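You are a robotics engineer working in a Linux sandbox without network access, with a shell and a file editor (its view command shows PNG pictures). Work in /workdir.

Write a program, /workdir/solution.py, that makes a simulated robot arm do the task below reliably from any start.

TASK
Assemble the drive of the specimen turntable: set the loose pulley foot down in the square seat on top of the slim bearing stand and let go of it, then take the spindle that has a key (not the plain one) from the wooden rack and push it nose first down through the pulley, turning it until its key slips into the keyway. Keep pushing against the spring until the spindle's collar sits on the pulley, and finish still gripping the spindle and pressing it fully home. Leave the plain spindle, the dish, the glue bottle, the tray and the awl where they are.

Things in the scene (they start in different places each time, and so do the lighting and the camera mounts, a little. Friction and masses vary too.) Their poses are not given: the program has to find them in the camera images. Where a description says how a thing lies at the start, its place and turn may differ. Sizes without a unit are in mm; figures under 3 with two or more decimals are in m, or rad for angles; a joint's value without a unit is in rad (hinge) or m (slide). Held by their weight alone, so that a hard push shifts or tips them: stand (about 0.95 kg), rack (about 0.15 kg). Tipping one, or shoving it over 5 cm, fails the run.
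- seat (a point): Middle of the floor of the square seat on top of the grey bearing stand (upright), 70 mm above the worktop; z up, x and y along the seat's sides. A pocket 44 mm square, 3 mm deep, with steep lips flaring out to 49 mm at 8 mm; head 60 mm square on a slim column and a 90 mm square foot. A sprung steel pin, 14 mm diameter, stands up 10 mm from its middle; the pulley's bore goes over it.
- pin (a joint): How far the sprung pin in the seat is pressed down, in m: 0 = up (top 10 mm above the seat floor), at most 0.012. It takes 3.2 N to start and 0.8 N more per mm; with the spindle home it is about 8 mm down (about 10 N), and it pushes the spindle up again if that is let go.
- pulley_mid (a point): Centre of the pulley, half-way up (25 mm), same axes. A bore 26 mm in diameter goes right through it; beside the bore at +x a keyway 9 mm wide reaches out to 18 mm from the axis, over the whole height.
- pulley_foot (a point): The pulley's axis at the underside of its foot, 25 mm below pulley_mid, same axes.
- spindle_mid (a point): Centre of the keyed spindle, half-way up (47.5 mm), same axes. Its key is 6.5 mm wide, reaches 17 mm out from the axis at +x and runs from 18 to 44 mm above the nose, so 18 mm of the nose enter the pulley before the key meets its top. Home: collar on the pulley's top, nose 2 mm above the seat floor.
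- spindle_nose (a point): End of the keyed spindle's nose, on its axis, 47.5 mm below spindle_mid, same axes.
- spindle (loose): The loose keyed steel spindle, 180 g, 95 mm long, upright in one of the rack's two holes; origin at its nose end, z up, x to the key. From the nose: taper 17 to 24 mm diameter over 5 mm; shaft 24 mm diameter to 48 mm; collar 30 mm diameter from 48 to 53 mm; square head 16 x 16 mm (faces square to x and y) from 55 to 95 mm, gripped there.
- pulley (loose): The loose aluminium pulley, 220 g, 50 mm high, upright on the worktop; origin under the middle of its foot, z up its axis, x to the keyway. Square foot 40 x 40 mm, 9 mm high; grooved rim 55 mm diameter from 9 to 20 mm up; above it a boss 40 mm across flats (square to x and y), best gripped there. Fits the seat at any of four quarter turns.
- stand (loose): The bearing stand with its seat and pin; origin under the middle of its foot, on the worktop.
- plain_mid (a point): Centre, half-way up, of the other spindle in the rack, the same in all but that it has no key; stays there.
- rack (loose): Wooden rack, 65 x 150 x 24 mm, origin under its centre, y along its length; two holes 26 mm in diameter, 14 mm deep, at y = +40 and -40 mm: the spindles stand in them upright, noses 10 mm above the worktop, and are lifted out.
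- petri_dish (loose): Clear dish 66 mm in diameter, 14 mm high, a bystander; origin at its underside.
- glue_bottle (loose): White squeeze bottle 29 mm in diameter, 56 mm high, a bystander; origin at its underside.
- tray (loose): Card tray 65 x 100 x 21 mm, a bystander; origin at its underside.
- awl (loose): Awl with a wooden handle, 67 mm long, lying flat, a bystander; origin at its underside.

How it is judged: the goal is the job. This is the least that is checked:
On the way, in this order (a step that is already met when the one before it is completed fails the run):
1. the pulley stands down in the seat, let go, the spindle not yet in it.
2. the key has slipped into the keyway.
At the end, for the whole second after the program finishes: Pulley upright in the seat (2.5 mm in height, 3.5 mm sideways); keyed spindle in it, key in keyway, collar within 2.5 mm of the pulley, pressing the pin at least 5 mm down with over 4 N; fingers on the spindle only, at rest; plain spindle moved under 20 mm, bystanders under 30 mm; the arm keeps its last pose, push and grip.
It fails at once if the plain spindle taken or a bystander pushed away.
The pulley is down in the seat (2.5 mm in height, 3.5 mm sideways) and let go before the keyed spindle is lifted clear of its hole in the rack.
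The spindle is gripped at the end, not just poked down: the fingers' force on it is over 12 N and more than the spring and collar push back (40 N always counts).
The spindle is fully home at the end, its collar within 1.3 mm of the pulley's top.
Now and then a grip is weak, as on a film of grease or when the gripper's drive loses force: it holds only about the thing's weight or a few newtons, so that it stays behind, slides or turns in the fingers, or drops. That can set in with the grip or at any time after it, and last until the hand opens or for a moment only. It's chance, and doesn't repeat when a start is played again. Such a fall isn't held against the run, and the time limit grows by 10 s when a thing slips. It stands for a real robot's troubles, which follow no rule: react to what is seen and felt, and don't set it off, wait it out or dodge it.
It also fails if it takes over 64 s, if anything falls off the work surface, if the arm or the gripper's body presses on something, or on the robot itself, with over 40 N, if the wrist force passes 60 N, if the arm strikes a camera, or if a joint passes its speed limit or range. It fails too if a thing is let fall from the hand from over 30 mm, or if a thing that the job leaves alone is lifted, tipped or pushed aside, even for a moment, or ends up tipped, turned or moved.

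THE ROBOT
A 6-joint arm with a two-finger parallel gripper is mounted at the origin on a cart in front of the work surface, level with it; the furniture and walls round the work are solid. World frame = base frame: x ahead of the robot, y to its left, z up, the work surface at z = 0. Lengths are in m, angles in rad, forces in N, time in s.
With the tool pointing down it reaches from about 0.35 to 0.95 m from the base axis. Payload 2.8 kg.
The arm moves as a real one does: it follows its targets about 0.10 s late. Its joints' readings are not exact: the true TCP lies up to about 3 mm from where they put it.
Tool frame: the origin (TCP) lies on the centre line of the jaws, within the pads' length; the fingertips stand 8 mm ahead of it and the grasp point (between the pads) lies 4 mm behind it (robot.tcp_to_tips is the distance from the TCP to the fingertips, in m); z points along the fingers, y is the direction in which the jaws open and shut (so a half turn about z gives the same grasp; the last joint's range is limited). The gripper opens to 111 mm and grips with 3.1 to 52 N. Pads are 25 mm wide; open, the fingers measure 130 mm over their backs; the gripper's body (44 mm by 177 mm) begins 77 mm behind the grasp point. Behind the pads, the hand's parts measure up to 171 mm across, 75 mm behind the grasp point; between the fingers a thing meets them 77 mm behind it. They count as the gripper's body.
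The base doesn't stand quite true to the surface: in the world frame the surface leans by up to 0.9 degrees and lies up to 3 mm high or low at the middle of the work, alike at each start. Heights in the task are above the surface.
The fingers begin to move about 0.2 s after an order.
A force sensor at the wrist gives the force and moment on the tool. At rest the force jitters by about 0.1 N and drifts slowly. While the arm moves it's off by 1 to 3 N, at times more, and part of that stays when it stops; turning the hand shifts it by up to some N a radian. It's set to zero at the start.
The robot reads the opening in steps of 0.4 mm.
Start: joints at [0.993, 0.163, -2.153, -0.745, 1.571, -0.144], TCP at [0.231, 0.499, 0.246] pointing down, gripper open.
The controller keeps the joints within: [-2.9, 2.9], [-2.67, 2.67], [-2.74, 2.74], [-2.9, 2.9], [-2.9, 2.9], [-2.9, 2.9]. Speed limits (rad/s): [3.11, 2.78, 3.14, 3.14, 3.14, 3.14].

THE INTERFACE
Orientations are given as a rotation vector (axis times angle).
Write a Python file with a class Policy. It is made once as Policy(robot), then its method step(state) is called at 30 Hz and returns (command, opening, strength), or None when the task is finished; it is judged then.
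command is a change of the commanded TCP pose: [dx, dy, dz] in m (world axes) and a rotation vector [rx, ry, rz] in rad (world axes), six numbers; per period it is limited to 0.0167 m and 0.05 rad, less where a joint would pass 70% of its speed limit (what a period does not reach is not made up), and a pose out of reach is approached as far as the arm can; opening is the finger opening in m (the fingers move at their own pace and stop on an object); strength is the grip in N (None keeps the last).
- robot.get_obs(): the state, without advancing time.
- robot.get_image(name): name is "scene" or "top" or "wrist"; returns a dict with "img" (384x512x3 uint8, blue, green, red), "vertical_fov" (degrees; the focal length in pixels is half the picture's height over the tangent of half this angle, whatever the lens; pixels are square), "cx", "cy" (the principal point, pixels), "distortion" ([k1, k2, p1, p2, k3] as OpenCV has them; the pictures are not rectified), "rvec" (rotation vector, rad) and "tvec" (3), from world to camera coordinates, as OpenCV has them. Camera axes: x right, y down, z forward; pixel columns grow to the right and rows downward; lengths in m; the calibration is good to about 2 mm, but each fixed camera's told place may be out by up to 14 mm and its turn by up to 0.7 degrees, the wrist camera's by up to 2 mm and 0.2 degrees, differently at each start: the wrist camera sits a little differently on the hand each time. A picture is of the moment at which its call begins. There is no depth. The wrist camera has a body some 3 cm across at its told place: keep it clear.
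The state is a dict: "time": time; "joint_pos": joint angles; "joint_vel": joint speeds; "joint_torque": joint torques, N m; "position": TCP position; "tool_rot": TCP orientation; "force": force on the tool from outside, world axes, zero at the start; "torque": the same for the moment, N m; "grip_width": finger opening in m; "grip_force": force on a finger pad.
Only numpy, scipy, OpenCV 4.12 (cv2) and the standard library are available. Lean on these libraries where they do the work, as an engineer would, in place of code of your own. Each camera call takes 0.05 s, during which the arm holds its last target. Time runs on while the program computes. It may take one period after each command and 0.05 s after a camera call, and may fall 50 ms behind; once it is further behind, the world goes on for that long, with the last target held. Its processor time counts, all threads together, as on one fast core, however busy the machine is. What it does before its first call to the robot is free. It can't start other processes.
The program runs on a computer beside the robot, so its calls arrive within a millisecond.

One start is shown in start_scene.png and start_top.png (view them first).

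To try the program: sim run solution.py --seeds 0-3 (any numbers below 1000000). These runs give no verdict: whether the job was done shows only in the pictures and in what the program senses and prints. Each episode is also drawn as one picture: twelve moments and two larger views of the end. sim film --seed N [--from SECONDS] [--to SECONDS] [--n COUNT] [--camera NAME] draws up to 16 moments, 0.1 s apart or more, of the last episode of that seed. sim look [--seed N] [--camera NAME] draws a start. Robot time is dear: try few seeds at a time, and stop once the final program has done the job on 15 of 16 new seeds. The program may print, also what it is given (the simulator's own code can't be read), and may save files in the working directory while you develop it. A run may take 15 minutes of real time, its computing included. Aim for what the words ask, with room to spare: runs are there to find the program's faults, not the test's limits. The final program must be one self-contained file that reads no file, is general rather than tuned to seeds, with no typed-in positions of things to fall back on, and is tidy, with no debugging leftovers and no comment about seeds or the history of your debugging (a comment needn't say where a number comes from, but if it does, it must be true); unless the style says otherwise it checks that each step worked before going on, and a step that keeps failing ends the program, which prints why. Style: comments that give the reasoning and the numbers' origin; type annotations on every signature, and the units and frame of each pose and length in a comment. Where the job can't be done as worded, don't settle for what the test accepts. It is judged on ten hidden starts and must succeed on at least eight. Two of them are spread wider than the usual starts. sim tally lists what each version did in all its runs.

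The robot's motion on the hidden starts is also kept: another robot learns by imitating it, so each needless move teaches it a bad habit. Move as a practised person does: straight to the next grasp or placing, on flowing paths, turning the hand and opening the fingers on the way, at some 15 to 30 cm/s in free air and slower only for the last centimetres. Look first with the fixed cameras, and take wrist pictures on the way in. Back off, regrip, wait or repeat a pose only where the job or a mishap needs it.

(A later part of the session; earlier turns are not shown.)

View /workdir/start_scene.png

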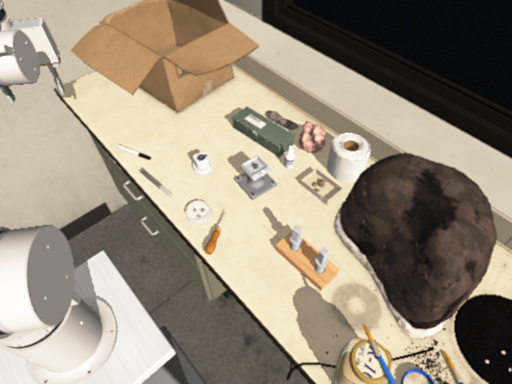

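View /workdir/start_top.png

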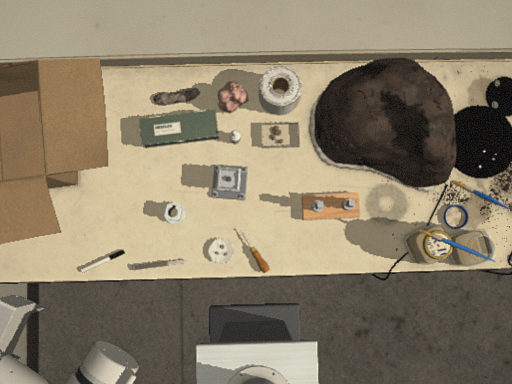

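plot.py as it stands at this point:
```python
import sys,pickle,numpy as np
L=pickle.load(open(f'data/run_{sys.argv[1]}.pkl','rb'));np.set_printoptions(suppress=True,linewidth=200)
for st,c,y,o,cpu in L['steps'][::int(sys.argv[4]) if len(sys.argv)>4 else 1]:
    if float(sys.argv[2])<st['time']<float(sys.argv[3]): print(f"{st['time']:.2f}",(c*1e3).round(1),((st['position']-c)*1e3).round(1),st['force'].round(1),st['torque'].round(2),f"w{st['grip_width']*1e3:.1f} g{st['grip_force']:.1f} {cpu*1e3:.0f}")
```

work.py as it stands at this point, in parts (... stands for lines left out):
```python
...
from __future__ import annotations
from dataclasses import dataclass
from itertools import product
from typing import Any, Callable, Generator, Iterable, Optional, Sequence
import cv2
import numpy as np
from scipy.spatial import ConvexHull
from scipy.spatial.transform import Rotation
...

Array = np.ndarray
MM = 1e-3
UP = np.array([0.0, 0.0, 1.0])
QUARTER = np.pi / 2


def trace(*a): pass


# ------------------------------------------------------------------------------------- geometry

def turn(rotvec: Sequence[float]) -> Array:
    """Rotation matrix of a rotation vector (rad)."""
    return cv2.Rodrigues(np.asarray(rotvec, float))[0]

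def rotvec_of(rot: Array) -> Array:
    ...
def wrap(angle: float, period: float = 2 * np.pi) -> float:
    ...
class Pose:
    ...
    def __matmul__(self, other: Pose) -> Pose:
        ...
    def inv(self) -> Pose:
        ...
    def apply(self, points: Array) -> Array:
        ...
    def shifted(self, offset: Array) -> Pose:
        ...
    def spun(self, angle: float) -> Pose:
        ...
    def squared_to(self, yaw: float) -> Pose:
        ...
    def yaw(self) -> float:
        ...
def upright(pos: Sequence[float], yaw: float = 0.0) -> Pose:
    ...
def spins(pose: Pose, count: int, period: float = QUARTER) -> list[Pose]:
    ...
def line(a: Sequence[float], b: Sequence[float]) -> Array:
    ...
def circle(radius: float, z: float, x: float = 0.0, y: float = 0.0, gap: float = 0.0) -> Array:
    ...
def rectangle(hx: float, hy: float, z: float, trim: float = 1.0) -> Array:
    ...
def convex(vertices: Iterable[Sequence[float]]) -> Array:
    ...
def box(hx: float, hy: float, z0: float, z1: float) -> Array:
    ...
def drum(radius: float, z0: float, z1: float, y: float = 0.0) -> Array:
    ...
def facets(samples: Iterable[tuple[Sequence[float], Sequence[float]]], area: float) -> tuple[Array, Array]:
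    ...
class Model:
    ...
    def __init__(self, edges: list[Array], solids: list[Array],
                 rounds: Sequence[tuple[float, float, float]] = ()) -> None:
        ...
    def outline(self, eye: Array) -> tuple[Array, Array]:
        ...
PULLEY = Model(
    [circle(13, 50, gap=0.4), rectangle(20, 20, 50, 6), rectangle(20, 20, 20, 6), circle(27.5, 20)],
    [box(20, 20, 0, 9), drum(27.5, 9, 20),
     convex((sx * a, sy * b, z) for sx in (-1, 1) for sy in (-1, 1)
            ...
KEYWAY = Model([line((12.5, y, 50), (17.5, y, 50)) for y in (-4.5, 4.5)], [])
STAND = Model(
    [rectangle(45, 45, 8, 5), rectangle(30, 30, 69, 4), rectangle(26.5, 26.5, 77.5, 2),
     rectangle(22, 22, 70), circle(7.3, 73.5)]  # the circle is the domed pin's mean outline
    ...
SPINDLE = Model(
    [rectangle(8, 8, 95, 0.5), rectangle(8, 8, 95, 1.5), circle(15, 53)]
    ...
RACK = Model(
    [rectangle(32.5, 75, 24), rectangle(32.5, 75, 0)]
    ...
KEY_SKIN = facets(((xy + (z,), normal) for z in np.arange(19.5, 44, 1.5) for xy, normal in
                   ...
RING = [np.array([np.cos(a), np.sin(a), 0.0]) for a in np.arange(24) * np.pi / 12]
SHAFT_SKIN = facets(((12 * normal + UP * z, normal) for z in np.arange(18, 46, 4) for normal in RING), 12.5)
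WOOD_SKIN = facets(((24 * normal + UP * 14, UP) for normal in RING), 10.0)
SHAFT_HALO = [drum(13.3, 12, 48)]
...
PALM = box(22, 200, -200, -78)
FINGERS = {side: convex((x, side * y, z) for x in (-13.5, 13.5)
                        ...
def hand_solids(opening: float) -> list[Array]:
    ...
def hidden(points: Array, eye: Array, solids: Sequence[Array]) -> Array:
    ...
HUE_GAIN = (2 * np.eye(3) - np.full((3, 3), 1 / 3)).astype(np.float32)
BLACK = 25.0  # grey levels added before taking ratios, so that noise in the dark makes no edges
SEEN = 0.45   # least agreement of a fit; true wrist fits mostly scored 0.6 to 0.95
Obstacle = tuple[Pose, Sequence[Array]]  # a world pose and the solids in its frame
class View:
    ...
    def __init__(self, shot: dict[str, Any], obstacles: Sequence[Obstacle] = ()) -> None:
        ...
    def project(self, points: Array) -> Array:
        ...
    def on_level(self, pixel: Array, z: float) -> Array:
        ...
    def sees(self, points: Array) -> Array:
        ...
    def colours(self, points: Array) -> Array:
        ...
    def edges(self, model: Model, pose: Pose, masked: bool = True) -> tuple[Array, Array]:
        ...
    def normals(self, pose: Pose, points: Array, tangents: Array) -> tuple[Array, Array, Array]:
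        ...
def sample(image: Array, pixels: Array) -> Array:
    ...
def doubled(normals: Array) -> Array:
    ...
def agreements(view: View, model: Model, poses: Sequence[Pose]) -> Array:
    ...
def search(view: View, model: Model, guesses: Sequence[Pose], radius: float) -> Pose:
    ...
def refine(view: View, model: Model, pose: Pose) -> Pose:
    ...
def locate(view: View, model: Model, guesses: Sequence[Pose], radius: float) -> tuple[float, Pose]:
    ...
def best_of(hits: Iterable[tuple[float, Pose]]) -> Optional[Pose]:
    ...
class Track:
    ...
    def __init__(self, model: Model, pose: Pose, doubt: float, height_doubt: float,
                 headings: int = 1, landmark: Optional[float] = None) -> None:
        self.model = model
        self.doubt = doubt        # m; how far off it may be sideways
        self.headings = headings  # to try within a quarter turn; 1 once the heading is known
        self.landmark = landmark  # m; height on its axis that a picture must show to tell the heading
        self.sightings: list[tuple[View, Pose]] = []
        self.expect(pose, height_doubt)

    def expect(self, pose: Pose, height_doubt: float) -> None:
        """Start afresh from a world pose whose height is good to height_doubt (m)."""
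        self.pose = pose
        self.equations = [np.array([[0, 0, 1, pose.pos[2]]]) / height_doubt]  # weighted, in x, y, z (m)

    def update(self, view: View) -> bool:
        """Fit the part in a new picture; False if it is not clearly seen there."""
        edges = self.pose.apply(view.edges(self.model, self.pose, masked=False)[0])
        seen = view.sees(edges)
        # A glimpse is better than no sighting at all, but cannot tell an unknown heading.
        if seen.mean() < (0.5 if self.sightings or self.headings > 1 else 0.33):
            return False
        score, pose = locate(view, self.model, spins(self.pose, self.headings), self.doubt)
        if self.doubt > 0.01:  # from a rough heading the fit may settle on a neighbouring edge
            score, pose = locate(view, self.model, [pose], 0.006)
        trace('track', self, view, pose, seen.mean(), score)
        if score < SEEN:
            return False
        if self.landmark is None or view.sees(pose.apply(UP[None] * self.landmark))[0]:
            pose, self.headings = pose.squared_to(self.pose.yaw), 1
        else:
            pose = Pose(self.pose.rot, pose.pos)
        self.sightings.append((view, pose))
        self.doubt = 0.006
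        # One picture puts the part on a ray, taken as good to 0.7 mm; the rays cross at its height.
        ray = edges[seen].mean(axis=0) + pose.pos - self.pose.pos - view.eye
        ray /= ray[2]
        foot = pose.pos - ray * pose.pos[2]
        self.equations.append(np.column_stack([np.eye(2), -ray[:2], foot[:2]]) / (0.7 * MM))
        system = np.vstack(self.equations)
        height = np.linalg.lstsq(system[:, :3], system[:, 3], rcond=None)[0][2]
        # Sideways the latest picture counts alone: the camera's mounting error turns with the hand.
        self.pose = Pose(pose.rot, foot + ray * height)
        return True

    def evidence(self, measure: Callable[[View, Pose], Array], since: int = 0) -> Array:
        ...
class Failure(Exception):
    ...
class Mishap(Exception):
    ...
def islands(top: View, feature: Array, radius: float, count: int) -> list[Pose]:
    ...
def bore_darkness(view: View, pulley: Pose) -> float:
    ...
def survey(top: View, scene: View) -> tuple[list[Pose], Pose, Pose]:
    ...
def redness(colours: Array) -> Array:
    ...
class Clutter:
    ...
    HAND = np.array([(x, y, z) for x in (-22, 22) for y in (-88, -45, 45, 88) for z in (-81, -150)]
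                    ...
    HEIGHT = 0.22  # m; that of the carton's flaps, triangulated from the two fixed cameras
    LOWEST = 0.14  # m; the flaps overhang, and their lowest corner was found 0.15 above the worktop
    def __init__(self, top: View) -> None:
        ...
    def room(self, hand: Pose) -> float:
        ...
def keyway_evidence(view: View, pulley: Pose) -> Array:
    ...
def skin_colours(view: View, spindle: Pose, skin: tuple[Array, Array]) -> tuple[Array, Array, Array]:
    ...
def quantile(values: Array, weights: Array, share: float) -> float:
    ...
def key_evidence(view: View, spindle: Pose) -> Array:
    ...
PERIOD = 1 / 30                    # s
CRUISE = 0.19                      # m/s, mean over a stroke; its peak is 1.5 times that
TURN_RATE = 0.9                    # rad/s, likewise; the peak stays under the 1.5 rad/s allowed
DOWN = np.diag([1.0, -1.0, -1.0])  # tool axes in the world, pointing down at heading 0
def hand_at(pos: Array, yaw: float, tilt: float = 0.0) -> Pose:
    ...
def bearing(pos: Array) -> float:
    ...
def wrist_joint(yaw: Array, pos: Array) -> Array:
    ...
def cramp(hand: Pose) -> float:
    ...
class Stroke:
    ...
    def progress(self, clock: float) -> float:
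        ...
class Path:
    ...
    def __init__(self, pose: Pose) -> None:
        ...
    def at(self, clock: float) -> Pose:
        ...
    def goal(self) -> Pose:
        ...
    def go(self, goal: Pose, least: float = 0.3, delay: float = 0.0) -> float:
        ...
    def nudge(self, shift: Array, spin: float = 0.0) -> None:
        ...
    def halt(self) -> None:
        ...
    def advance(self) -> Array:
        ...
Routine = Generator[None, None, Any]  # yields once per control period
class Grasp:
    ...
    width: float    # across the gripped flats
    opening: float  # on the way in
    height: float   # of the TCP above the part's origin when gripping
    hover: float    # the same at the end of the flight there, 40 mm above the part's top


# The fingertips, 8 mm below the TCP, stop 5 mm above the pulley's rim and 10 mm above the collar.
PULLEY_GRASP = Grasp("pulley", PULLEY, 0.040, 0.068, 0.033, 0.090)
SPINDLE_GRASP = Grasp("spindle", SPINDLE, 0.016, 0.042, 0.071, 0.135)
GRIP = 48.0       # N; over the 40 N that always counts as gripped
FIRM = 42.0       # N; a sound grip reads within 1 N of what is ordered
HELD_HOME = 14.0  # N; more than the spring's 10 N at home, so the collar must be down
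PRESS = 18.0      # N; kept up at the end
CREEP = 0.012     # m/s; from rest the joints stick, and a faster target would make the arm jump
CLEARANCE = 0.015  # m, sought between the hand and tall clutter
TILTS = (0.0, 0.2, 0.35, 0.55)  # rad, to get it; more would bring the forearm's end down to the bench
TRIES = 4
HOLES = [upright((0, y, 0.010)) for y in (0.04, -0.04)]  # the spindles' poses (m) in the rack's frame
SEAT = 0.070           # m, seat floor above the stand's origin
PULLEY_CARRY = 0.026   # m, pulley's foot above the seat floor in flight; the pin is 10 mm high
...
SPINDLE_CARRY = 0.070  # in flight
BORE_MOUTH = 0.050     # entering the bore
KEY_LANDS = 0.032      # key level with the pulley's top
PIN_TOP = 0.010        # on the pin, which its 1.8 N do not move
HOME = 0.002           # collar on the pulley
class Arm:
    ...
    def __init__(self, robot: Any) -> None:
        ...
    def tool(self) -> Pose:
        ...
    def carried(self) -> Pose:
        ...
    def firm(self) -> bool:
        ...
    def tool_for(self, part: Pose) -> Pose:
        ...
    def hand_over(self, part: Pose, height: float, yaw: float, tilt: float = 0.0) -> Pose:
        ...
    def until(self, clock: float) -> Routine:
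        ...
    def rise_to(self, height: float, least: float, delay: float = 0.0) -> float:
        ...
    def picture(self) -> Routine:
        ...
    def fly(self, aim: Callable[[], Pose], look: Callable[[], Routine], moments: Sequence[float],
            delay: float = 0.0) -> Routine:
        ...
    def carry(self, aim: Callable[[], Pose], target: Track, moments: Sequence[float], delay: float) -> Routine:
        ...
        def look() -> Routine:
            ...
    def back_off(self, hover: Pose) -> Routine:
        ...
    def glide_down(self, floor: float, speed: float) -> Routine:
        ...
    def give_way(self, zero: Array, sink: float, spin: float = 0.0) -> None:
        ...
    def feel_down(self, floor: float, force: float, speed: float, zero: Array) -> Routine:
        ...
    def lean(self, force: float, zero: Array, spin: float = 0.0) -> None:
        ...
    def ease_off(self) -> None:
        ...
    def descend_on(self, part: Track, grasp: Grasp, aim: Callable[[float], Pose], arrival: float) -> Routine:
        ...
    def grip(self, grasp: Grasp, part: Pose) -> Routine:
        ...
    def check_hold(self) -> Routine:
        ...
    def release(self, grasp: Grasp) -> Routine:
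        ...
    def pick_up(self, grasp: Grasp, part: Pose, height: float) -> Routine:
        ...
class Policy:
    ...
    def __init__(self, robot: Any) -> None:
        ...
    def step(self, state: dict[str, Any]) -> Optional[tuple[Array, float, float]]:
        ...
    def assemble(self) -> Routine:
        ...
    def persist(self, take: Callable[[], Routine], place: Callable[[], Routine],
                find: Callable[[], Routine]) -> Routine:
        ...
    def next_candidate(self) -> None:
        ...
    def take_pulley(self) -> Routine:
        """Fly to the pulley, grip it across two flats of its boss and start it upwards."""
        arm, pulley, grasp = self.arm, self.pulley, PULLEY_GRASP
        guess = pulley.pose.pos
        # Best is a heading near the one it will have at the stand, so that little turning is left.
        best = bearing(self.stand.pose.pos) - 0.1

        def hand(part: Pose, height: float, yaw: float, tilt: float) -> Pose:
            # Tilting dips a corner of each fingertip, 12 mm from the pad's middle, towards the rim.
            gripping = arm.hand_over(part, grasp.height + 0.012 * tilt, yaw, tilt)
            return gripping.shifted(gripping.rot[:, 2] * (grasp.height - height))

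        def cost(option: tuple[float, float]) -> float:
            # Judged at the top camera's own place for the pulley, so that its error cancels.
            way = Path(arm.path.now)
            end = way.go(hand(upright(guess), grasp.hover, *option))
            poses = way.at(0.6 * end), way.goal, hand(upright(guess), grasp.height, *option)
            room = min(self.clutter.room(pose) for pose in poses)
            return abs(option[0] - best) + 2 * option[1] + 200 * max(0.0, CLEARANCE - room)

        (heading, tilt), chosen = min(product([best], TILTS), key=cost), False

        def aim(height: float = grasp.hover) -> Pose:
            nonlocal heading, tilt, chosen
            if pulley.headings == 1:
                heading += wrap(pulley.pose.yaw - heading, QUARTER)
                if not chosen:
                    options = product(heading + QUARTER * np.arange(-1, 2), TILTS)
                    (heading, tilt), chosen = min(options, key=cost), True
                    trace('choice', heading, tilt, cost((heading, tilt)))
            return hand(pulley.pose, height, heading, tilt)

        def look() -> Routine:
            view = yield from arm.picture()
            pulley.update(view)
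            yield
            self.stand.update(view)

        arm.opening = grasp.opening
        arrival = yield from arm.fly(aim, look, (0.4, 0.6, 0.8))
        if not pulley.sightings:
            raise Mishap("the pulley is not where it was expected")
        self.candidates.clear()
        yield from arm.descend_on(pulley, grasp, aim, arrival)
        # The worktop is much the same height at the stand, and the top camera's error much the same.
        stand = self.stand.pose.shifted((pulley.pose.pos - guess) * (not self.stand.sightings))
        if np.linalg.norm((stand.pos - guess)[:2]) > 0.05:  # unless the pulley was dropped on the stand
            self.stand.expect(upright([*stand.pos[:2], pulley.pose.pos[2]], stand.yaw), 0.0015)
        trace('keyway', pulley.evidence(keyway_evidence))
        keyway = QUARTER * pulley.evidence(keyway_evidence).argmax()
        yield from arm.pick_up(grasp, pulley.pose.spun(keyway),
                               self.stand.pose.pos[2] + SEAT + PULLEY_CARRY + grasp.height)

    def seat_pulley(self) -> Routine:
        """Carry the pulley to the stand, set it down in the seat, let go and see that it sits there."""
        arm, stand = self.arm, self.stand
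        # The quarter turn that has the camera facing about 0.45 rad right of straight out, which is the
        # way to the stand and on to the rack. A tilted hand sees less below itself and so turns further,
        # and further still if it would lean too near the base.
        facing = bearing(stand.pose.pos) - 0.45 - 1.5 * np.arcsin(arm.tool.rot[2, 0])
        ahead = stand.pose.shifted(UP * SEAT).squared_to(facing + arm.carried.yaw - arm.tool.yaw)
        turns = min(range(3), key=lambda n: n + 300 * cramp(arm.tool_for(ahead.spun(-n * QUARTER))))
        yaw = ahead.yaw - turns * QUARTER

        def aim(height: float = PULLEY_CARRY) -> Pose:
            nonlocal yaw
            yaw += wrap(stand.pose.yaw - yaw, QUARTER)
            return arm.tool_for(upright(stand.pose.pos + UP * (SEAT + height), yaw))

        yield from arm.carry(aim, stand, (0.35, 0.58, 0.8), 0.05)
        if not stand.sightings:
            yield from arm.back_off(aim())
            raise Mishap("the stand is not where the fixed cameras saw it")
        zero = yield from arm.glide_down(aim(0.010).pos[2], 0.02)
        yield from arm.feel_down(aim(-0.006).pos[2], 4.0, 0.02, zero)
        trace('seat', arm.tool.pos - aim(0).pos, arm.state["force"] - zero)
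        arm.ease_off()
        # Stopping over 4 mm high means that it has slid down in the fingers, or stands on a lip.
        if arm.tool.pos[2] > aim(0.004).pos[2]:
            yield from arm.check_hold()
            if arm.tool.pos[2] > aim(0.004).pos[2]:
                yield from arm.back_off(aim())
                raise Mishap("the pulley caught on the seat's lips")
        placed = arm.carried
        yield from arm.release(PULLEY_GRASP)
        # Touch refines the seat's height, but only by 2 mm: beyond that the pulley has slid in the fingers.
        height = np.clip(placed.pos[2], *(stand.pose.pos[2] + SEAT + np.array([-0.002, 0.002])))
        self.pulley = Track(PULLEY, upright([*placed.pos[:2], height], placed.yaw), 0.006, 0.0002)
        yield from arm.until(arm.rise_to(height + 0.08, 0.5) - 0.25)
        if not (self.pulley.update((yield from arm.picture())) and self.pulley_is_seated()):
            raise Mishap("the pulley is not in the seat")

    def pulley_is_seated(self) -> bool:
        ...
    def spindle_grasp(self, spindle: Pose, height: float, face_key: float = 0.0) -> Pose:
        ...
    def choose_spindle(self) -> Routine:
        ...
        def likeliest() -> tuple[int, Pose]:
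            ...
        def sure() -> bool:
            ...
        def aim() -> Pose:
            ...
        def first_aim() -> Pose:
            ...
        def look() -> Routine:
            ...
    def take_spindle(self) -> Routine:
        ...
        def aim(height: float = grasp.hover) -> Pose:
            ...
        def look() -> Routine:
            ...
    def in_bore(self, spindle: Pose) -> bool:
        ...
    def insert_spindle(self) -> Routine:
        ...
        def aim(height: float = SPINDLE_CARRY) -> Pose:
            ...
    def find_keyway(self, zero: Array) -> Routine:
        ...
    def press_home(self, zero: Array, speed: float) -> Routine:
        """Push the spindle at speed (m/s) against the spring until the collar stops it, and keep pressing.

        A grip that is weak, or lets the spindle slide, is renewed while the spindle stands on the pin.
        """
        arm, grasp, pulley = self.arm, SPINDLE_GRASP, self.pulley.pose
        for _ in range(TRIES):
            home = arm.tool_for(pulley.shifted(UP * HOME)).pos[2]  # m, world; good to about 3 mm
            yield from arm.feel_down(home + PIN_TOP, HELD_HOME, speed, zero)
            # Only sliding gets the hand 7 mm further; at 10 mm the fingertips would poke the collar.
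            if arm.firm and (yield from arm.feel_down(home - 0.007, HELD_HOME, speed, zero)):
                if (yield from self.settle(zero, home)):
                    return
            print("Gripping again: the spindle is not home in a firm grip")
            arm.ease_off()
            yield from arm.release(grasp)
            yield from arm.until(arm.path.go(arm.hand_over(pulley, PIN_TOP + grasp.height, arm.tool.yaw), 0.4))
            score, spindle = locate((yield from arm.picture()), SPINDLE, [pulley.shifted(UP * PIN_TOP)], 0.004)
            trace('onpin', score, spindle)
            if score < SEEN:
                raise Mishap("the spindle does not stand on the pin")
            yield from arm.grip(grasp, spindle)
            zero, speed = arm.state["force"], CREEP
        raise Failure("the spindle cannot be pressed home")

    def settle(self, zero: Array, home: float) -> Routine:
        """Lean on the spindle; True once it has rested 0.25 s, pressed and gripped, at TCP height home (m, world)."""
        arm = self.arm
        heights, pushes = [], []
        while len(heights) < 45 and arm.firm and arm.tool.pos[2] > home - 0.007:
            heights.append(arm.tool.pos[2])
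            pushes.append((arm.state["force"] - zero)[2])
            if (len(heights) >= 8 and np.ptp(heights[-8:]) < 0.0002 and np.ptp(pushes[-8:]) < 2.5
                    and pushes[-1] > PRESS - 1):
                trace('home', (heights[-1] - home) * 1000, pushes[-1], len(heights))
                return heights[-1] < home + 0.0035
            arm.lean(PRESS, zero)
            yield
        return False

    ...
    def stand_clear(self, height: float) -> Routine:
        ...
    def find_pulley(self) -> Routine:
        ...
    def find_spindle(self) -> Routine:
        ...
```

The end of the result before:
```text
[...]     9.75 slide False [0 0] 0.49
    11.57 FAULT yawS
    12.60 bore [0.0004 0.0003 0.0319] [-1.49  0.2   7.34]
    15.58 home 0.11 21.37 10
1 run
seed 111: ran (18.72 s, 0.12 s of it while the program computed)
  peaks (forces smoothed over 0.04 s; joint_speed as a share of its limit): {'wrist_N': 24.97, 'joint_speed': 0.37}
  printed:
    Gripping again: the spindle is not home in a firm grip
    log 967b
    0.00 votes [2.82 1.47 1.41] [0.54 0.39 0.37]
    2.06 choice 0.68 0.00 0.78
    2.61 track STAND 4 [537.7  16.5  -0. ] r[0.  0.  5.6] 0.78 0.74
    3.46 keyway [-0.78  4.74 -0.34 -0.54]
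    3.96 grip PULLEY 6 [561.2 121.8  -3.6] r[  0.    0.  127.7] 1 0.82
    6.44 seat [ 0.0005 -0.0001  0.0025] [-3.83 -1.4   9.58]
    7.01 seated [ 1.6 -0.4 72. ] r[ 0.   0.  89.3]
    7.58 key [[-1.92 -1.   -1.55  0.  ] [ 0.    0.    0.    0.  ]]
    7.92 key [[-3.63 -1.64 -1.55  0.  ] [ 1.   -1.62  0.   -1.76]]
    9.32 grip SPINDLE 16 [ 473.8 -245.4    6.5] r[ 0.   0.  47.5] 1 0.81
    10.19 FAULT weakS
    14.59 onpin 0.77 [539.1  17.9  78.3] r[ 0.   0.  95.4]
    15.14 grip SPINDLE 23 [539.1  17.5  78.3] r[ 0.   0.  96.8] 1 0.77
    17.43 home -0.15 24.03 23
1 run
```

```bash
cd /workdir && python plot.py 967b 5.7 7.0; grep -n "" o1.txt | sed -n '/log 967b/,$p' | head -24
```

```text
5.71 [537.   17.4 113.1] [ 2.7  1.1 13.6] [ 0.1 -0.5 -0.6] [ 0.01  0.   -0.01] w40.1 g47.9 0
5.74 [537.   17.4 111.7] [ 2.7  1.  13. ] [ 0.2 -0.3 -0.9] [ 0.01 -0.01  0.  ] w40.1 g47.9 0
5.78 [537.   17.4 110.6] [ 2.4  0.9 11.4] [ 0.3 -0.5 -1. ] [ 0.   -0.01  0.01] w40.1 g47.9 0
5.81 [537.   17.4 109.7] [1.8 0.9 9.2] [ 0.3  0.2 -1.5] [0.01 0.01 0.  ] w40.1 g47.9 0
5.84 [537.   17.4 108.9] [1.1 0.8 6.8] [-0.2  0.3 -2.2] [0.   0.02 0.  ] w40.1 g47.9 1
5.88 [537.   17.4 108.2] [0.4 0.8 4.6] [-0.2  0.2 -2.3] [-0.    0.03  0.  ] w40.1 g47.9 0
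5.91 [537.   17.4 107.5] [-0.1  0.8  3. ] [-0.3 -0.4 -2.7] [ 0.01  0.03 -0.01] w40.1 g47.9 0
5.94 [537.   17.4 106.9] [-0.3  0.7  2. ] [-0.2 -0.4 -2.8] [ 0.01  0.03 -0.  ] w40.1 g47.9 0
5.97 [537.   17.4 106.2] [-0.4  0.7  1.7] [-0.2 -0.2 -2.2] [0.01 0.01 0.01] w40.1 g47.9 0
6.01 [537.   17.4 105.5] [-0.3  0.6  1.7] [-0.2 -0.3 -2.3] [ 0.01  0.01 -0.  ] w40.1 g47.9 0
6.04 [537.   17.4 104.9] [-0.1  0.6  2.1] [-0.1 -0.2 -1.9] [0.01 0.02 0.  ] w40.1 g47.9 0
6.08 [537.   17.4 104.2] [0.1 0.5 2.6] [-0.1 -0.4 -1.5] [ 0.    0.01 -0.01] w40.1 g47.9 0
6.11 [537.   17.4 103.6] [0.4 0.5 3.1] [ 0.  -0.1 -1.5] [-0.06  0.01 -0.  ] w40.1 g47.9 0
6.14 [537.   17.4 103. ] [0.5 0.5 3.4] [ 0.1 -0.7 -1.1] [-0.12  0.    0.01] w40.1 g47.9 0
6.17 [537.   17.4 102.4] [0.7 0.4 3.6] [ 0.2 -1.6 -0.7] [-0.31 -0.   -0.01] w40.1 g47.9 1
6.21 [537.1  17.3 102.1] [0.8 0.4 3.5] [ 0.3 -2.7  0.3] [-0.53 -0.02 -0.01] w40.1 g47.9 0
6.24 [537.1  17.2 101.6] [0.9 0.5 3.3] [ 0.1 -2.1 -0.1] [-0.41 -0.05 -0.01] w40.1 g47.9 0
6.28 [537.   17.1 101.2] [0.8 0.5 3.1] [-0.1 -2.4 -0.3] [-0.45 -0.05 -0.01] w40.1 g47.9 0
6.31 [537.1  17.  100.7] [0.7 0.5 2.9] [ 0.2 -2.1 -0.4] [-0.41 -0.05 -0.01] w40.1 g47.9 1
6.34 [537.   16.9 100.2] [0.6 0.6 2.7] [-0.1 -2.4 -0.4] [-0.42 -0.05 -0.01] w40.1 g47.9 0
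6.38 [537.   16.9  99.8] [0.5 0.6 2.5] [-0.3 -2.1 -0.1] [-0.43  0.04 -0.  ] w40.1 g47.9 1
6.41 [537.   16.8  99.5] [0.5 0.6 2.3] [-1.1 -2.1  0.7] [-0.44  0.24 -0.01] w40.1 g47.9 0
6.44 [537.   16.8 101.5] [0.6 0.5 0. ] [-3.8 -1.7  8. ] [-0.22  0.71  0.01] w40.1 g47.9 1
6.47 [537.   16.8 101.5] [ 0.7  0.5 -0.3] [-0.3 -1.6 -0.4] [-0.3   0.16  0.  ] w40.1 g47.9 0
6.51 [537.   16.8 101.5] [ 0.5  0.4 -0.7] [ 0.3 -1.6 -1.9] [-0.31 -0.05 -0.01] w40.1 g47.9 0
6.54 [537.   16.8 101.5] [ 0.5  0.4 -0.7] [ 0.1 -1.4 -1.8] [-0.27 -0.07 -0.01] w40.1 g47.9 0
6.58 [537.   16.8 101.5] [ 0.5  0.4 -0.7] [ 0.2 -1.2 -1.8] [-0.25 -0.04  0.  ] w40.1 g47.9 1
6.61 [537.   16.8 101.5] [ 0.5  0.4 -0.7] [ 0.  -1.2 -1.8] [-0.24 -0.05 -0.01] w40.1 g47.9 0
6.64 [537.   16.8 101.5] [ 0.5  0.4 -0.7] [ 0.  -1.2 -1.7] [-0.24 -0.04 -0.01] w40.1 g47.9 0
6.67 [537.   16.8 101.5] [ 0.5  0.4 -0.7] [ 0.1 -0.   0.6] [ 0.01 -0.01 -0.  ] w41.2 g0.0 0
6.71 [537.   16.8 102.1] [ 0.5  0.4 -1.3] [-0.2 -0.2  0.2] [ 0.01  0.01 -0.  ] w44.2 g0.0 1
6.74 [537.   16.8 103.8] [ 0.5  0.4 -3. ] [-0.1 -0.1  0.1] [ 0.01  0.01 -0.  ] w47.6 g0.0 0
6.78 [537.   16.8 106.4] [ 0.5  0.4 -5.6] [ 0.1 -0.3  0.6] [-0.   -0.02 -0.  ] w51.4 g0.0 0
6.81 [537.   16.8 109.7] [-0.   0.5 -9.1] [ 0.5 -0.2 -0. ] [ 0.01 -0.02  0.  ] w55.2 g0.0 0
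6.84 [537.   16.8 113.6] [ -0.8   0.6 -13. ] [ 0.1 -0.  -0. ] [ 0.01 -0.01 -0.01] w59.3 g0.0 0
6.88 [537.   16.8 118. ] [ -1.6   0.7 -16.6] [ 0.2 -0.4 -0.6] [ 0.   -0.01  0.01] w63.1 g0.0 0
6.91 [537.   16.8 122.6] [ -2.4   0.8 -19.3] [ 0.2  0.2 -0.8] [-0.   -0.   -0.01] w65.8 g0.0 0
6.94 [537.   16.8 127.3] [ -3.1   0.9 -21.1] [ 0.4 -0.  -0.3] [ 0. -0.  0.] w66.9 g0.0 0
6.97 [537.   16.8 135.2] [ -3.8   0.9 -25.2] [ 0.   0.1 -0. ] [ 0.01 -0.02 -0.  ] w67.3 g0.0 0
47:    log 967b
48:    0.00 votes [2.82 1.47 1.41] [0.54 0.39 0.37]
49:    1.98 track PULLEY 3 [559.9 125.5  -0. ] r[ 0.  0. 39.] 0.95 0.79
50:    2.06 choice 0.68 0.00 0.78
51:    2.52 track PULLEY 4 [560.5 123.9   0. ] r[ 0.   0.  37.4] 1.00 0.80
52:    2.61 track STAND 4 [537.7  16.5  -0. ] r[0.  0.  5.6] 0.78 0.74
53:    3.11 track PULLEY 5 [560.5 122.9  -3. ] r[ 0.   0.  37.9] 1.00 0.80
54:    3.46 keyway [-0.78  4.74 -0.34 -0.54]
55:    3.96 grip PULLEY 6 [561.2 121.8  -3.6] r[  0.    0.  127.7] 1 0.82
56:    4.31 hold PULLEY 7 [563.4 121.9   6. ] r[ -0.3  -0.2 127.8] 0.82 0.82
57:    4.79 hold PULLEY 8 [560.3 105.7  69. ] r[ -0.6  -0.4 121.8] 0.82 0.81
58:    5.04 hold PULLEY 9 [553.2  66.5  97.3] r[ -0.9  -0.6 110. ] 0.82 0.78
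59:    5.22 hold PULLEY 10 [545.   38.6  96.7] r[ -0.3  -0.3 101.7] 0.82 0.75
60:    6.44 seat [ 0.0005 -0.0001  0.0025] [-3.83 -1.4   9.58]
61:    7.01 track PULLEY 11 [539.3  16.3  68.4] r[ 0.   0.  94.9] 1.00 0.75
62:    7.01 seated [ 1.6 -0.4 72. ] r[ 0.   0.  89.3]
63:    7.42 track RACK 12 [ 470.9 -204.3   -3.6] r[0.  0.  6.4] 0.82 0.90
64:    7.51 track SPINDLE 12 [ 467.4 -165.     6.4] r[ 0.  0. 54.] 0.94 0.86
65:    7.58 key [[-1.92 -1.   -1.55  0.  ] [ 0.    0.    0.    0.  ]]
66:    7.74 track RACK 13 [ 470.3 -203.7   -3.6] r[0.  0.  6.4] 0.92 0.89
67:    7.83 track SPINDLE 13 [ 466.4 -164.5    6.6] r[  0.   0. -33.] 1.00 0.81
68:    7.89 track SPINDLE 13 [ 475.5 -243.4    6.6] r[ 0.   0.  50.2] 1.00 0.87
69:    7.92 key [[-3.63 -1.64 -1.55  0.  ] [ 1.   -1.62  0.   -1.76]]
70:    8.03 track SPINDLE 14 [ 475.  -243.9    6.6] r[ 0.   0.  45.9] 1.00 0.83
```

```bash
cd /workdir && python - <<'E'
from work import *;import pickle,glob
for f in sorted(glob.glob('data/run_*')):
    L=pickle.load(open(f,'rb'));F=L['fits']
    S=[x for x in F if x[1]=='STAND'];G=[x for x in F if x[0]=='grip' and x[1]=='PULLEY']
    if not S or not G: continue
    st=L['pics'][G[0][2]][1];T=lambda s:Pose(turn(s['tool_rot']),np.array(s['position']));ih=T(st).inv()@Pose(G[0][3],G[0][4]);o=[]
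    for s,*_ in L['steps']:
        if s['time']>st['time']:
            p=(T(s)@ih).pos-S[-1][4];d=np.hypot(*p[:2])
            if d<.012:break
            o.append(max(d-.065,p[2]-.080))
    print(f[9:13],round(np.linalg.norm((G[0][4]-S[-1][4])[:2]),3),round(min(o)*1e3),end=' | ')
E
```

```text
175a 0.149 21 | 17cc 0.218 18 | 1c01 0.188 -2 | 26e8 0.369 20 | 2715 0.107 11 | 2faf 0.389 16 | 35f2 0.154 19 | 3773 0.21 18 | 388d 0.116 18 | 5717 0.16 -38 | 59f9 0.107 6 | 91c0 0.202 36 | 9601 0.261 20 | 967b 0.108 10 | 9dac 0.344 158 | abe1 0.275 16 | afdb 0.227 13 | cdda 0.204 24 | d66f 0.382 18 | dfed 0.206 -48 | e25e 0.362 16 | ee2c 0.224 19 | fa88 0.227 -47 | ff5d 0.204 -42 |
```

```bash
cd /workdir && python - <<'E'
s=open('work.py').read()
s=s.replace('''        yield from arm.carry(aim, stand, (0.35, 0.58, 0.8), 0.05)
''','''        # From close by, the pulley needs a head start upwards to pass over the stand's head.
        distance = np.linalg.norm((arm.carried.pos - stand.pose.pos)[:2])
        yield from arm.carry(aim, stand, (0.35, 0.58, 0.8), np.interp(distance, (0.09, 0.17), (0.35, 0.05)))
''')
s=s.replace("PULLEY, 0.040, 0.068,","PULLEY, 0.040, 0.064,")
s=s.replace('''        self.sightings: list[tuple[View, Pose]] = []
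''','''        self.sightings: list[tuple[View, Pose]] = []
        self.ray = UP             # world; the latest line of sight to it, scaled to unit height
''')
s=s.replace('''    def update(self, view: View) -> bool:''','''    def level(self, height: float, height_doubt: float) -> None:
        """Move it along the line of sight to a height (m, world) that is good to height_doubt (m)."""
        self.expect(self.pose.shifted(self.ray * (height - self.pose.pos[2])), height_doubt)

    def update(self, view: View) -> bool:''')
s=s.replace("        ray /= ray[2]\n","        self.ray = ray = ray / ray[2]\n")
old=s[s.index("        stand = self.stand.pose.shifted((pulley.pose.pos - guess)"):s.index("        trace('keyway'")]
s=s.replace(old,'''        if np.linalg.norm((self.stand.pose.pos - guess)[:2]) > 0.05:  # unless it was dropped on the stand
            if not self.stand.sightings:
                self.stand.pose = self.stand.pose.shifted(pulley.pose.pos - guess)
            self.stand.level(pulley.pose.pos[2], 0.0015)
''')
open('work.py','w').write(s)
E
cat > build.py <<'E'
import re
s=open('work.py').read()
s=s.replace("def trace(*a): pass\n\n\n","")
s=''.join(l for l in s.splitlines(True) if not l.lstrip().startswith('trace('))
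assert 'trace' not in s
open('solution.py','w').write(s)
E
python build.py; python -m pyflakes solution.py 2>&1 | head; awk 'length>116{print FILENAME": "FNR": "length}' solution.py; wc -l solution.py; sed -n '/^def survey/,/^def keyway_evidence/p;/^    def take_pulley/,/^    def take_spindle/p' solution.py
```

```text
solution.py: 1321: 118
1375 solution.py
def survey(top: View, scene: View) -> tuple[list[Pose], Pose, Pose]:
    """World poses, good to 2 or 3 cm, of the two likeliest pulleys, the stand and the rack."""
    busy = np.linalg.norm(top.field, axis=2)
    blue, _, red = cv2.split(top.image)
    orange = np.clip(((red - blue) / (red + blue + 30) - 0.15) * 10, 0, 1)  # the cream worktop gives 0
    stand = best_of(locate(top, STAND, spins(spot, 8), 0.025) for spot in islands(top, busy, 0.05, 4))
    rack = best_of(locate(top, RACK, spins(spot, 18, np.pi), 0.04) for spot in islands(top, orange, 0.055, 2))
    if stand is None or rack is None:
        raise Failure("the top camera does not show the stand and the rack")
    # The pulley is only 20 pixels wide, so the scene camera has a say too; the stand tells how far the
    # two disagree. From its low angle the bore is black, which the dish and the bottle lack. The top
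    # view counts threefold: it mostly gave the pulley 0.5 to 0.7, and other things under 0.5.
    offset = locate(scene, STAND, [stand], 0.05)[1].pos - stand.pos
    hits = [locate(top, PULLEY, spins(spot, 4), 0.02) for spot in islands(top, busy, 0.028, 10)
            if np.linalg.norm(spot.pos - stand.pos) > 0.07 and np.linalg.norm(spot.pos - rack.pos) > 0.08
            and scene.sees(spot.pos[None])[0]]
    votes = []
    for above, pulley in sorted(hits, key=lambda hit: -hit[0])[:6]:
        expected = pulley.shifted(offset)
        aside, seen = locate(scene, PULLEY, spins(expected, 4), 0.015)
        votes.append((3 * above + aside + max(bore_darkness(scene, pose) for pose in (expected, seen)), pulley))
    if not votes:
        raise Failure("the fixed cameras do not show the pulley")
    return [pose for _, pose in sorted(votes, key=lambda vote: -vote[0])[:2]], stand, rack


def redness(colours: Array) -> Array:
    """Log ratio of red to blue, which a shadow leaves nearly unchanged."""
    return np.log((colours[:, 2] + 10) / (colours[:, 0] + 10))


class Clutter:
    """The big things on the bench, such as an open carton, that may reach up to the hand's body."""

    # m, tool frame: the body (44 by 177 mm), the wrist above it, the camera (30 mm across, 76 mm out).
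    HAND = np.array([(x, y, z) for x in (-22, 22) for y in (-88, -45, 45, 88) for z in (-81, -150)]
                    + [(35, 0, -170), (91, 0, -154), (80, -15, -154), (80, 15, -154)]) * MM
    HEIGHT = 0.22  # m; that of the carton's flaps, triangulated from the two fixed cameras
    LOWEST = 0.14  # m; the flaps overhang, and their lowest corner was found 0.15 above the worktop

    def __init__(self, top: View) -> None:
        self.top = top
        self.scale = (top.eye[2] - self.HEIGHT) / top.focal  # m per pixel
        # Far browner than the worktop, which a shadow is not, and wider than any of the job's parts.
        hue = redness(top.image.reshape(-1, 3)).reshape(top.image.shape[:2])
        brown = hue > np.median(hue[top.image[..., 1] > np.median(top.image[..., 1])]) + 0.13
        big = cv2.morphologyEx(brown.astype(np.uint8), cv2.MORPH_OPEN, np.ones((int(0.085 / self.scale),) * 2))
        big = cv2.dilate(big, np.ones((15, 15))) & brown  # gives back the corners that the opening cut off
        # Convex outlines, for the hand does not get through the notch between two flaps either.
        self.outlines = [cv2.convexHull(contour)
                         for contour in cv2.findContours(big, cv2.RETR_EXTERNAL, cv2.CHAIN_APPROX_SIMPLE)[0]]

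    def room(self, hand: Pose) -> float:
        """The gap (m; negative for an overlap) seen from above between them and the hand (tool pose, world)."""
        points = hand.apply(self.HAND)
        points = points[points[:, 2] > self.LOWEST] * [1, 1, 0] + UP * self.HEIGHT
        return self.scale * min((-cv2.pointPolygonTest(outline, pixel, True) for outline in self.outlines
                                 for pixel in self.top.project(points).tolist()), default=np.inf)


def keyway_evidence(view: View, pulley: Pose) -> Array:
    def take_pulley(self) -> Routine:
        """Fly to the pulley, grip it across two flats of its boss and start it upwards."""
        arm, pulley, grasp = self.arm, self.pulley, PULLEY_GRASP
        guess = pulley.pose.pos
        # Best is a heading near the one it will have at the stand, so that little turning is left.
        best = bearing(self.stand.pose.pos) - 0.1

        def hand(part: Pose, height: float, yaw: float, tilt: float) -> Pose:
            # Tilting dips a corner of each fingertip, 12 mm from the pad's middle, towards the rim.
            gripping = arm.hand_over(part, grasp.height + 0.012 * tilt, yaw, tilt)
            return gripping.shifted(gripping.rot[:, 2] * (grasp.height - height))

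        def cost(option: tuple[float, float]) -> float:
            # Judged at the top camera's own place for the pulley, so that its error cancels.
            way = Path(arm.path.now)
            end = way.go(hand(upright(guess), grasp.hover, *option))
            poses = way.at(0.6 * end), way.goal, hand(upright(guess), grasp.height, *option)
            room = min(self.clutter.room(pose) for pose in poses)
            return abs(option[0] - best) + 2 * option[1] + 200 * max(0.0, CLEARANCE - room)

        (heading, tilt), chosen = min(product([best], TILTS), key=cost), False

        def aim(height: float = grasp.hover) -> Pose:
            nonlocal heading, tilt, chosen
            if pulley.headings == 1:
                heading += wrap(pulley.pose.yaw - heading, QUARTER)
                if not chosen:
                    options = product(heading + QUARTER * np.arange(-1, 2), TILTS)
                    (heading, tilt), chosen = min(options, key=cost), True
            return hand(pulley.pose, height, heading, tilt)

        def look() -> Routine:
            view = yield from arm.picture()
            pulley.update(view)
            yield
            self.stand.update(view)

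        arm.opening = grasp.opening
        arrival = yield from arm.fly(aim, look, (0.4, 0.6, 0.8))
        if not pulley.sightings:
            raise Mishap("the pulley is not where it was expected")
        self.candidates.clear()
        yield from arm.descend_on(pulley, grasp, aim, arrival)
        # The worktop is much the same height at the stand, and the top camera's error much the same.
        if np.linalg.norm((self.stand.pose.pos - guess)[:2]) > 0.05:  # unless it was dropped on the stand
            if not self.stand.sightings:
                self.stand.pose = self.stand.pose.shifted(pulley.pose.pos - guess)
            self.stand.level(pulley.pose.pos[2], 0.0015)
        keyway = QUARTER * pulley.evidence(keyway_evidence).argmax()
        yield from arm.pick_up(grasp, pulley.pose.spun(keyway),
                               self.stand.pose.pos[2] + SEAT + PULLEY_CARRY + grasp.height)

    def seat_pulley(self) -> Routine:
        """Carry the pulley to the stand, set it down in the seat, let go and see that it sits there."""
        arm, stand = self.arm, self.stand
        # The quarter turn that has the camera facing about 0.45 rad right of straight out, which is the
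        # way to the stand and on to the rack. A tilted hand sees less below itself and so turns further,
        # and further still if it would lean too near the base.
        facing = bearing(stand.pose.pos) - 0.45 - 1.5 * np.arcsin(arm.tool.rot[2, 0])
        ahead = stand.pose.shifted(UP * SEAT).squared_to(facing + arm.carried.yaw - arm.tool.yaw)
        turns = min(range(3), key=lambda n: n + 300 * cramp(arm.tool_for(ahead.spun(-n * QUARTER))))
        yaw = ahead.yaw - turns * QUARTER

        def aim(height: float = PULLEY_CARRY) -> Pose:
            nonlocal yaw
            yaw += wrap(stand.pose.yaw - yaw, QUARTER)
            return arm.tool_for(upright(stand.pose.pos + UP * (SEAT + height), yaw))

        # From close by, the pulley needs a head start upwards to pass over the stand's head.
        distance = np.linalg.norm((arm.carried.pos - stand.pose.pos)[:2])
        yield from arm.carry(aim, stand, (0.35, 0.58, 0.8), np.interp(distance, (0.09, 0.17), (0.35, 0.05)))
        if not stand.sightings:
            yield from arm.back_off(aim())
            raise Mishap("the stand is not where the fixed cameras saw it")
        zero = yield from arm.glide_down(aim(0.010).pos[2], 0.02)
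        yield from arm.feel_down(aim(-0.006).pos[2], 4.0, 0.02, zero)
        arm.ease_off()
        # Stopping over 4 mm high means that it has slid down in the fingers, or stands on a lip.
        if arm.tool.pos[2] > aim(0.004).pos[2]:
            yield from arm.check_hold()
            if arm.tool.pos[2] > aim(0.004).pos[2]:
                yield from arm.back_off(aim())
                raise Mishap("the pulley caught on the seat's lips")
        placed = arm.carried
        yield from arm.release(PULLEY_GRASP)
        # Touch refines the seat's height, but only by 2 mm: beyond that the pulley has slid in the fingers.
        height = np.clip(placed.pos[2], *(stand.pose.pos[2] + SEAT + np.array([-0.002, 0.002])))
        self.pulley = Track(PULLEY, upright([*placed.pos[:2], height], placed.yaw), 0.006, 0.0002)
        yield from arm.until(arm.rise_to(height + 0.08, 0.5) - 0.25)
        if not (self.pulley.update((yield from arm.picture())) and self.pulley_is_seated()):
            raise Mishap("the pulley is not in the seat")

    def pulley_is_seated(self) -> bool:
        """Whether the pulley, as last seen, is in the seat: 2 mm or 0.1 rad of play, and the camera's error."""
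        offset = self.stand.pose.inv() @ self.pulley.pose
        return bool(np.abs(offset.pos - UP * SEAT).max() < 0.004 and abs(wrap(offset.yaw, QUARTER)) < 0.15)

    # The spindle.

    def spindle_grasp(self, spindle: Pose, height: float, face_key: float = 0.0) -> Pose:
        """World pose of the tool height (m) above the nose of a spindle (world pose, x to its key).

        Of the four grasps it is the one that needs the least turning, there and on to the keyway, and
        keeps the last joint 0.3 rad inside its range. face_key is how much more turning (rad) it is
        worth to have the camera face the key.
        """
        heading, pulley = self.arm.path.goal.yaw, self.pulley.pose
        options = heading + wrap(spindle.yaw - heading, QUARTER) + QUARTER * np.arange(-2, 3)
        at_rack = wrist_joint(options, spindle.pos)
        at_pulley = wrap(wrist_joint(options + pulley.yaw - spindle.yaw, pulley.pos))
        swing = at_rack - at_pulley + bearing(pulley.pos) - bearing(spindle.pos)
        cost = (np.abs(options - heading) + np.abs(swing) + face_key * (1 - np.cos(options - spindle.yaw))
                + 100 * (np.abs(at_rack) > 2.6) + 20 * (np.abs(at_pulley) > 2.6))
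        return self.arm.hand_over(spindle, height, options[cost.argmin()])

    def choose_spindle(self) -> Routine:
        """Fly to the rack and tell which spindle has the key, and where; returns the time of arrival (s)."""
        arm, rack, hover = self.arm, self.rack, SPINDLE_GRASP.hover
        spindles = [Track(SPINDLE, rack.pose @ hole, 0.004, 0.001, headings=8, landmark=0.095) for hole in HOLES]
        evidence = np.zeros((2, 4))  # for a key on each spindle at each quarter turn
        counted = [0, 0]             # sightings of each that have gone into it
        face_key = 0.0

        def likeliest() -> tuple[int, Pose]:
            which, quarter = divmod(int(evidence.argmax()), 4)
            return which, spindles[which].pose.spun(quarter * QUARTER)

        def sure() -> bool:
            second, first = np.sort(evidence.ravel())[-2:]
            return bool(first > 0.7 and first > 3 * second)

        def aim() -> Pose:
            which, pose = likeliest()
            if spindles[which].headings > 1:
                return arm.hand_over(pose, hover, arm.path.goal.yaw)
            return self.spindle_grasp(pose, hover, 0.0 if sure() else face_key)

        def first_aim() -> Pose:
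            if sure():
                return aim()
            # Facing along the arm and 15 mm short, the camera sees both heads past the fingers.
            over = hand_at(rack.pose.pos + UP * (hover + 0.01), bearing(rack.pose.pos))
            return over.shifted(-0.015 * over.rot[:, 0])

        def look() -> Routine:
            view = yield from arm.picture()
            if sure():
                spindles[likeliest()[0]].update(view)
                return
            rack.update(view)
            for i, spindle in enumerate(spindles if rack.sightings else ()):
                yield
                spindle.expect(Pose(spindle.pose.rot, (rack.pose @ HOLES[i]).pos), 0.0003)
                if spindle.update(view) and spindle.headings == 1:
                    yield
                    evidence[i] += spindle.evidence(key_evidence, counted[i])
                    counted[i] = len(spindle.sightings)

        arrival = yield from arm.fly(first_aim, look, (0.3, 0.55, 0.8))
        # A key on the far side stays hidden: go on to the likeliest spindle, turning the camera to it.
        # At first only if that is little out of the way.
        for face_key in (2.0, *[30.0] * TRIES):
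            if not sure():
                arrival = yield from arm.fly(aim, look, (0.85,))
        if not sure():
            raise Failure("no key can be seen on either spindle")
        which, pose = likeliest()
        self.spindle = spindles[which]
        self.spindle.pose = self.spindle_hole = pose
        return arrival

    def take_spindle(self) -> Routine:
```

```bash
cd /workdir && python - <<'E'
s=open('work.py').read()
s=s.replace('''        """Lean on the spindle; True once it has rested 0.25 s, pressed and gripped, at TCP height home (m, world)."""''','''        """Lean on the spindle; True once it has rested 0.25 s, pressed and gripped, with the TCP at home.

        home is a height (m, world); zero is the force reading (N, world) without contact.
        """''')
s=s.replace('''                if (yield from self.settle(zero, home)):
''','''                if (yield from self.settle(zero, home)):
                    print(f"Done: the spindle is home, pressed with {(arm.state['force'] - zero)[2]:.0f} N")
''')
s=s.replace('''        # A key on the far side stays hidden: go on to the likeliest spindle, turning the camera to it.
        # At first only if that is little out of the way.
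''','''        # A key on the far side stays hidden: go on to the likeliest spindle and turn the camera to its
        # key, at first only if that is little out of the way, then whatever the turn.
''')
open('work.py','w').write(s)
E
python build.py; sim run solution.py --seeds 200-203
```

```text
seed 200: ran (15.19 s, 0.14 s of it while the program computed)
  peaks (forces smoothed over 0.04 s; joint_speed as a share of its limit): {'wrist_N': 17.92, 'joint_speed': 0.33}
  printed:
    Done: the spindle is home, pressed with 19 N
seed 201: ran (16.13 s, 0.18 s of it while the program computed)
  peaks (forces smoothed over 0.04 s; joint_speed as a share of its limit): {'wrist_N': 17.77, 'joint_speed': 0.36}
  printed:
    Done: the spindle is home, pressed with 19 N
seed 202: ran (20.86 s, 0.11 s of it while the program computed)
  peaks (forces smoothed over 0.04 s; joint_speed as a share of its limit): {'wrist_N': 26.54, 'joint_speed': 0.42}
  printed:
    Gripping again: the spindle is not home in a firm grip
    Done: the spindle is home, pressed with 22 N
seed 203: ran (16.29 s, 0.21 s of it while the program computed)
  peaks (forces smoothed over 0.04 s; joint_speed as a share of its limit): {'wrist_N': 18.21, 'joint_speed': 0.49}
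  printed:
    Done: the spindle is home, pressed with 20 N
seed 200 drawn, picture: /workdir/pics/film_53_200.png
seed 201 drawn, picture: /workdir/pics/film_53_201.png
seed 202 drawn, picture: /workdir/pics/film_53_202.png
seed 203 drawn, picture: /workdir/pics/film_53_203.png
4 run
```

View /workdir/pics/film_53_202.png

```bash
cd /workdir && sim run solution.py --seeds 204-209 | grep -v drawn
```

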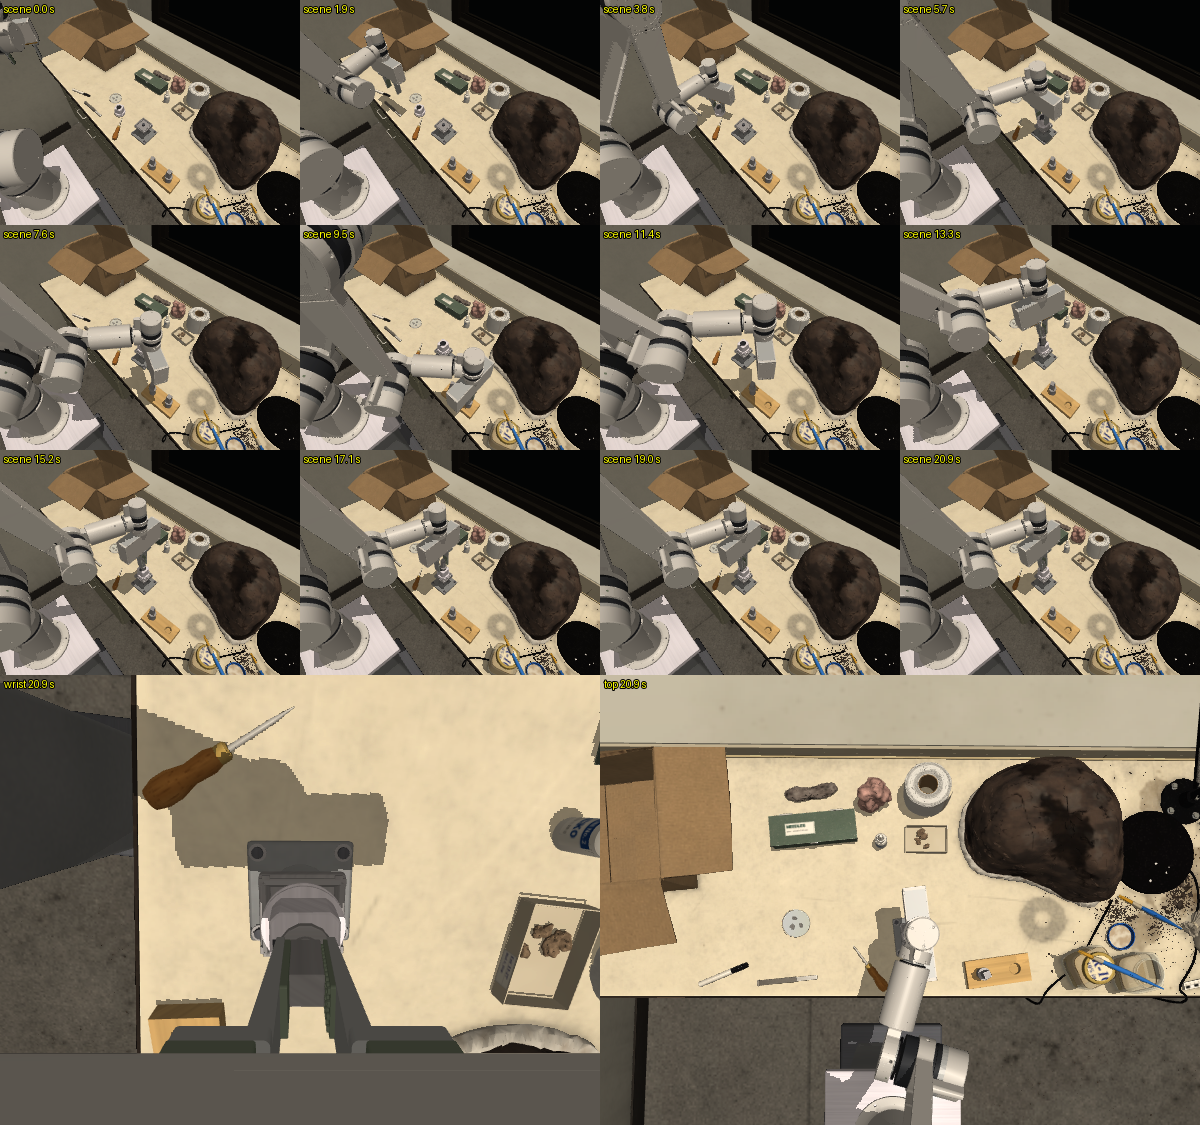

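```text
seed 204: ran (14.94 s, 0.12 s of it while the program computed)
  peaks (forces smoothed over 0.04 s; joint_speed as a share of its limit): {'wrist_N': 24.73, 'joint_speed': 0.4}
  printed:
    Done: the spindle is home, pressed with 19 N
seed 205: ran (15.12 s, 0.17 s of it while the program computed)
  peaks (forces smoothed over 0.04 s; joint_speed as a share of its limit): {'wrist_N': 20.52, 'joint_speed': 0.48}
  printed:
    Done: the spindle is home, pressed with 19 N
seed 206: ran (18.43 s, 0.15 s of it while the program computed)
  peaks (forces smoothed over 0.04 s; joint_speed as a share of its limit): {'wrist_N': 18.46, 'joint_speed': 0.41}
  printed:
    Trying again: the spindle caught on the pulley's top
    Done: the spindle is home, pressed with 19 N
seed 207: ran (15.39 s, 0.21 s of it while the program computed)
  peaks (forces smoothed over 0.04 s; joint_speed as a share of its limit): {'wrist_N': 21.93, 'joint_speed': 0.51}
  printed:
    Done: the spindle is home, pressed with 24 N
seed 208: ran (19.02 s, 0.1 s of it while the program computed)
  peaks (forces smoothed over 0.04 s; joint_speed as a share of its limit): {'wrist_N': 18.05, 'joint_speed': 0.38}
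  printed:
    Gripping again: the spindle is not home in a firm grip
    Done: the spindle is home, pressed with 18 N
seed 209: ran (19.13 s, 0.1 s of it while the program computed)
  peaks (forces smoothed over 0.04 s; joint_speed as a share of its limit): {'wrist_N': 17.83, 'joint_speed': 0.46}
  printed:
    Gripping again: the spindle is not firmly held
    Done: the spindle is home, pressed with 19 N
6 run
```

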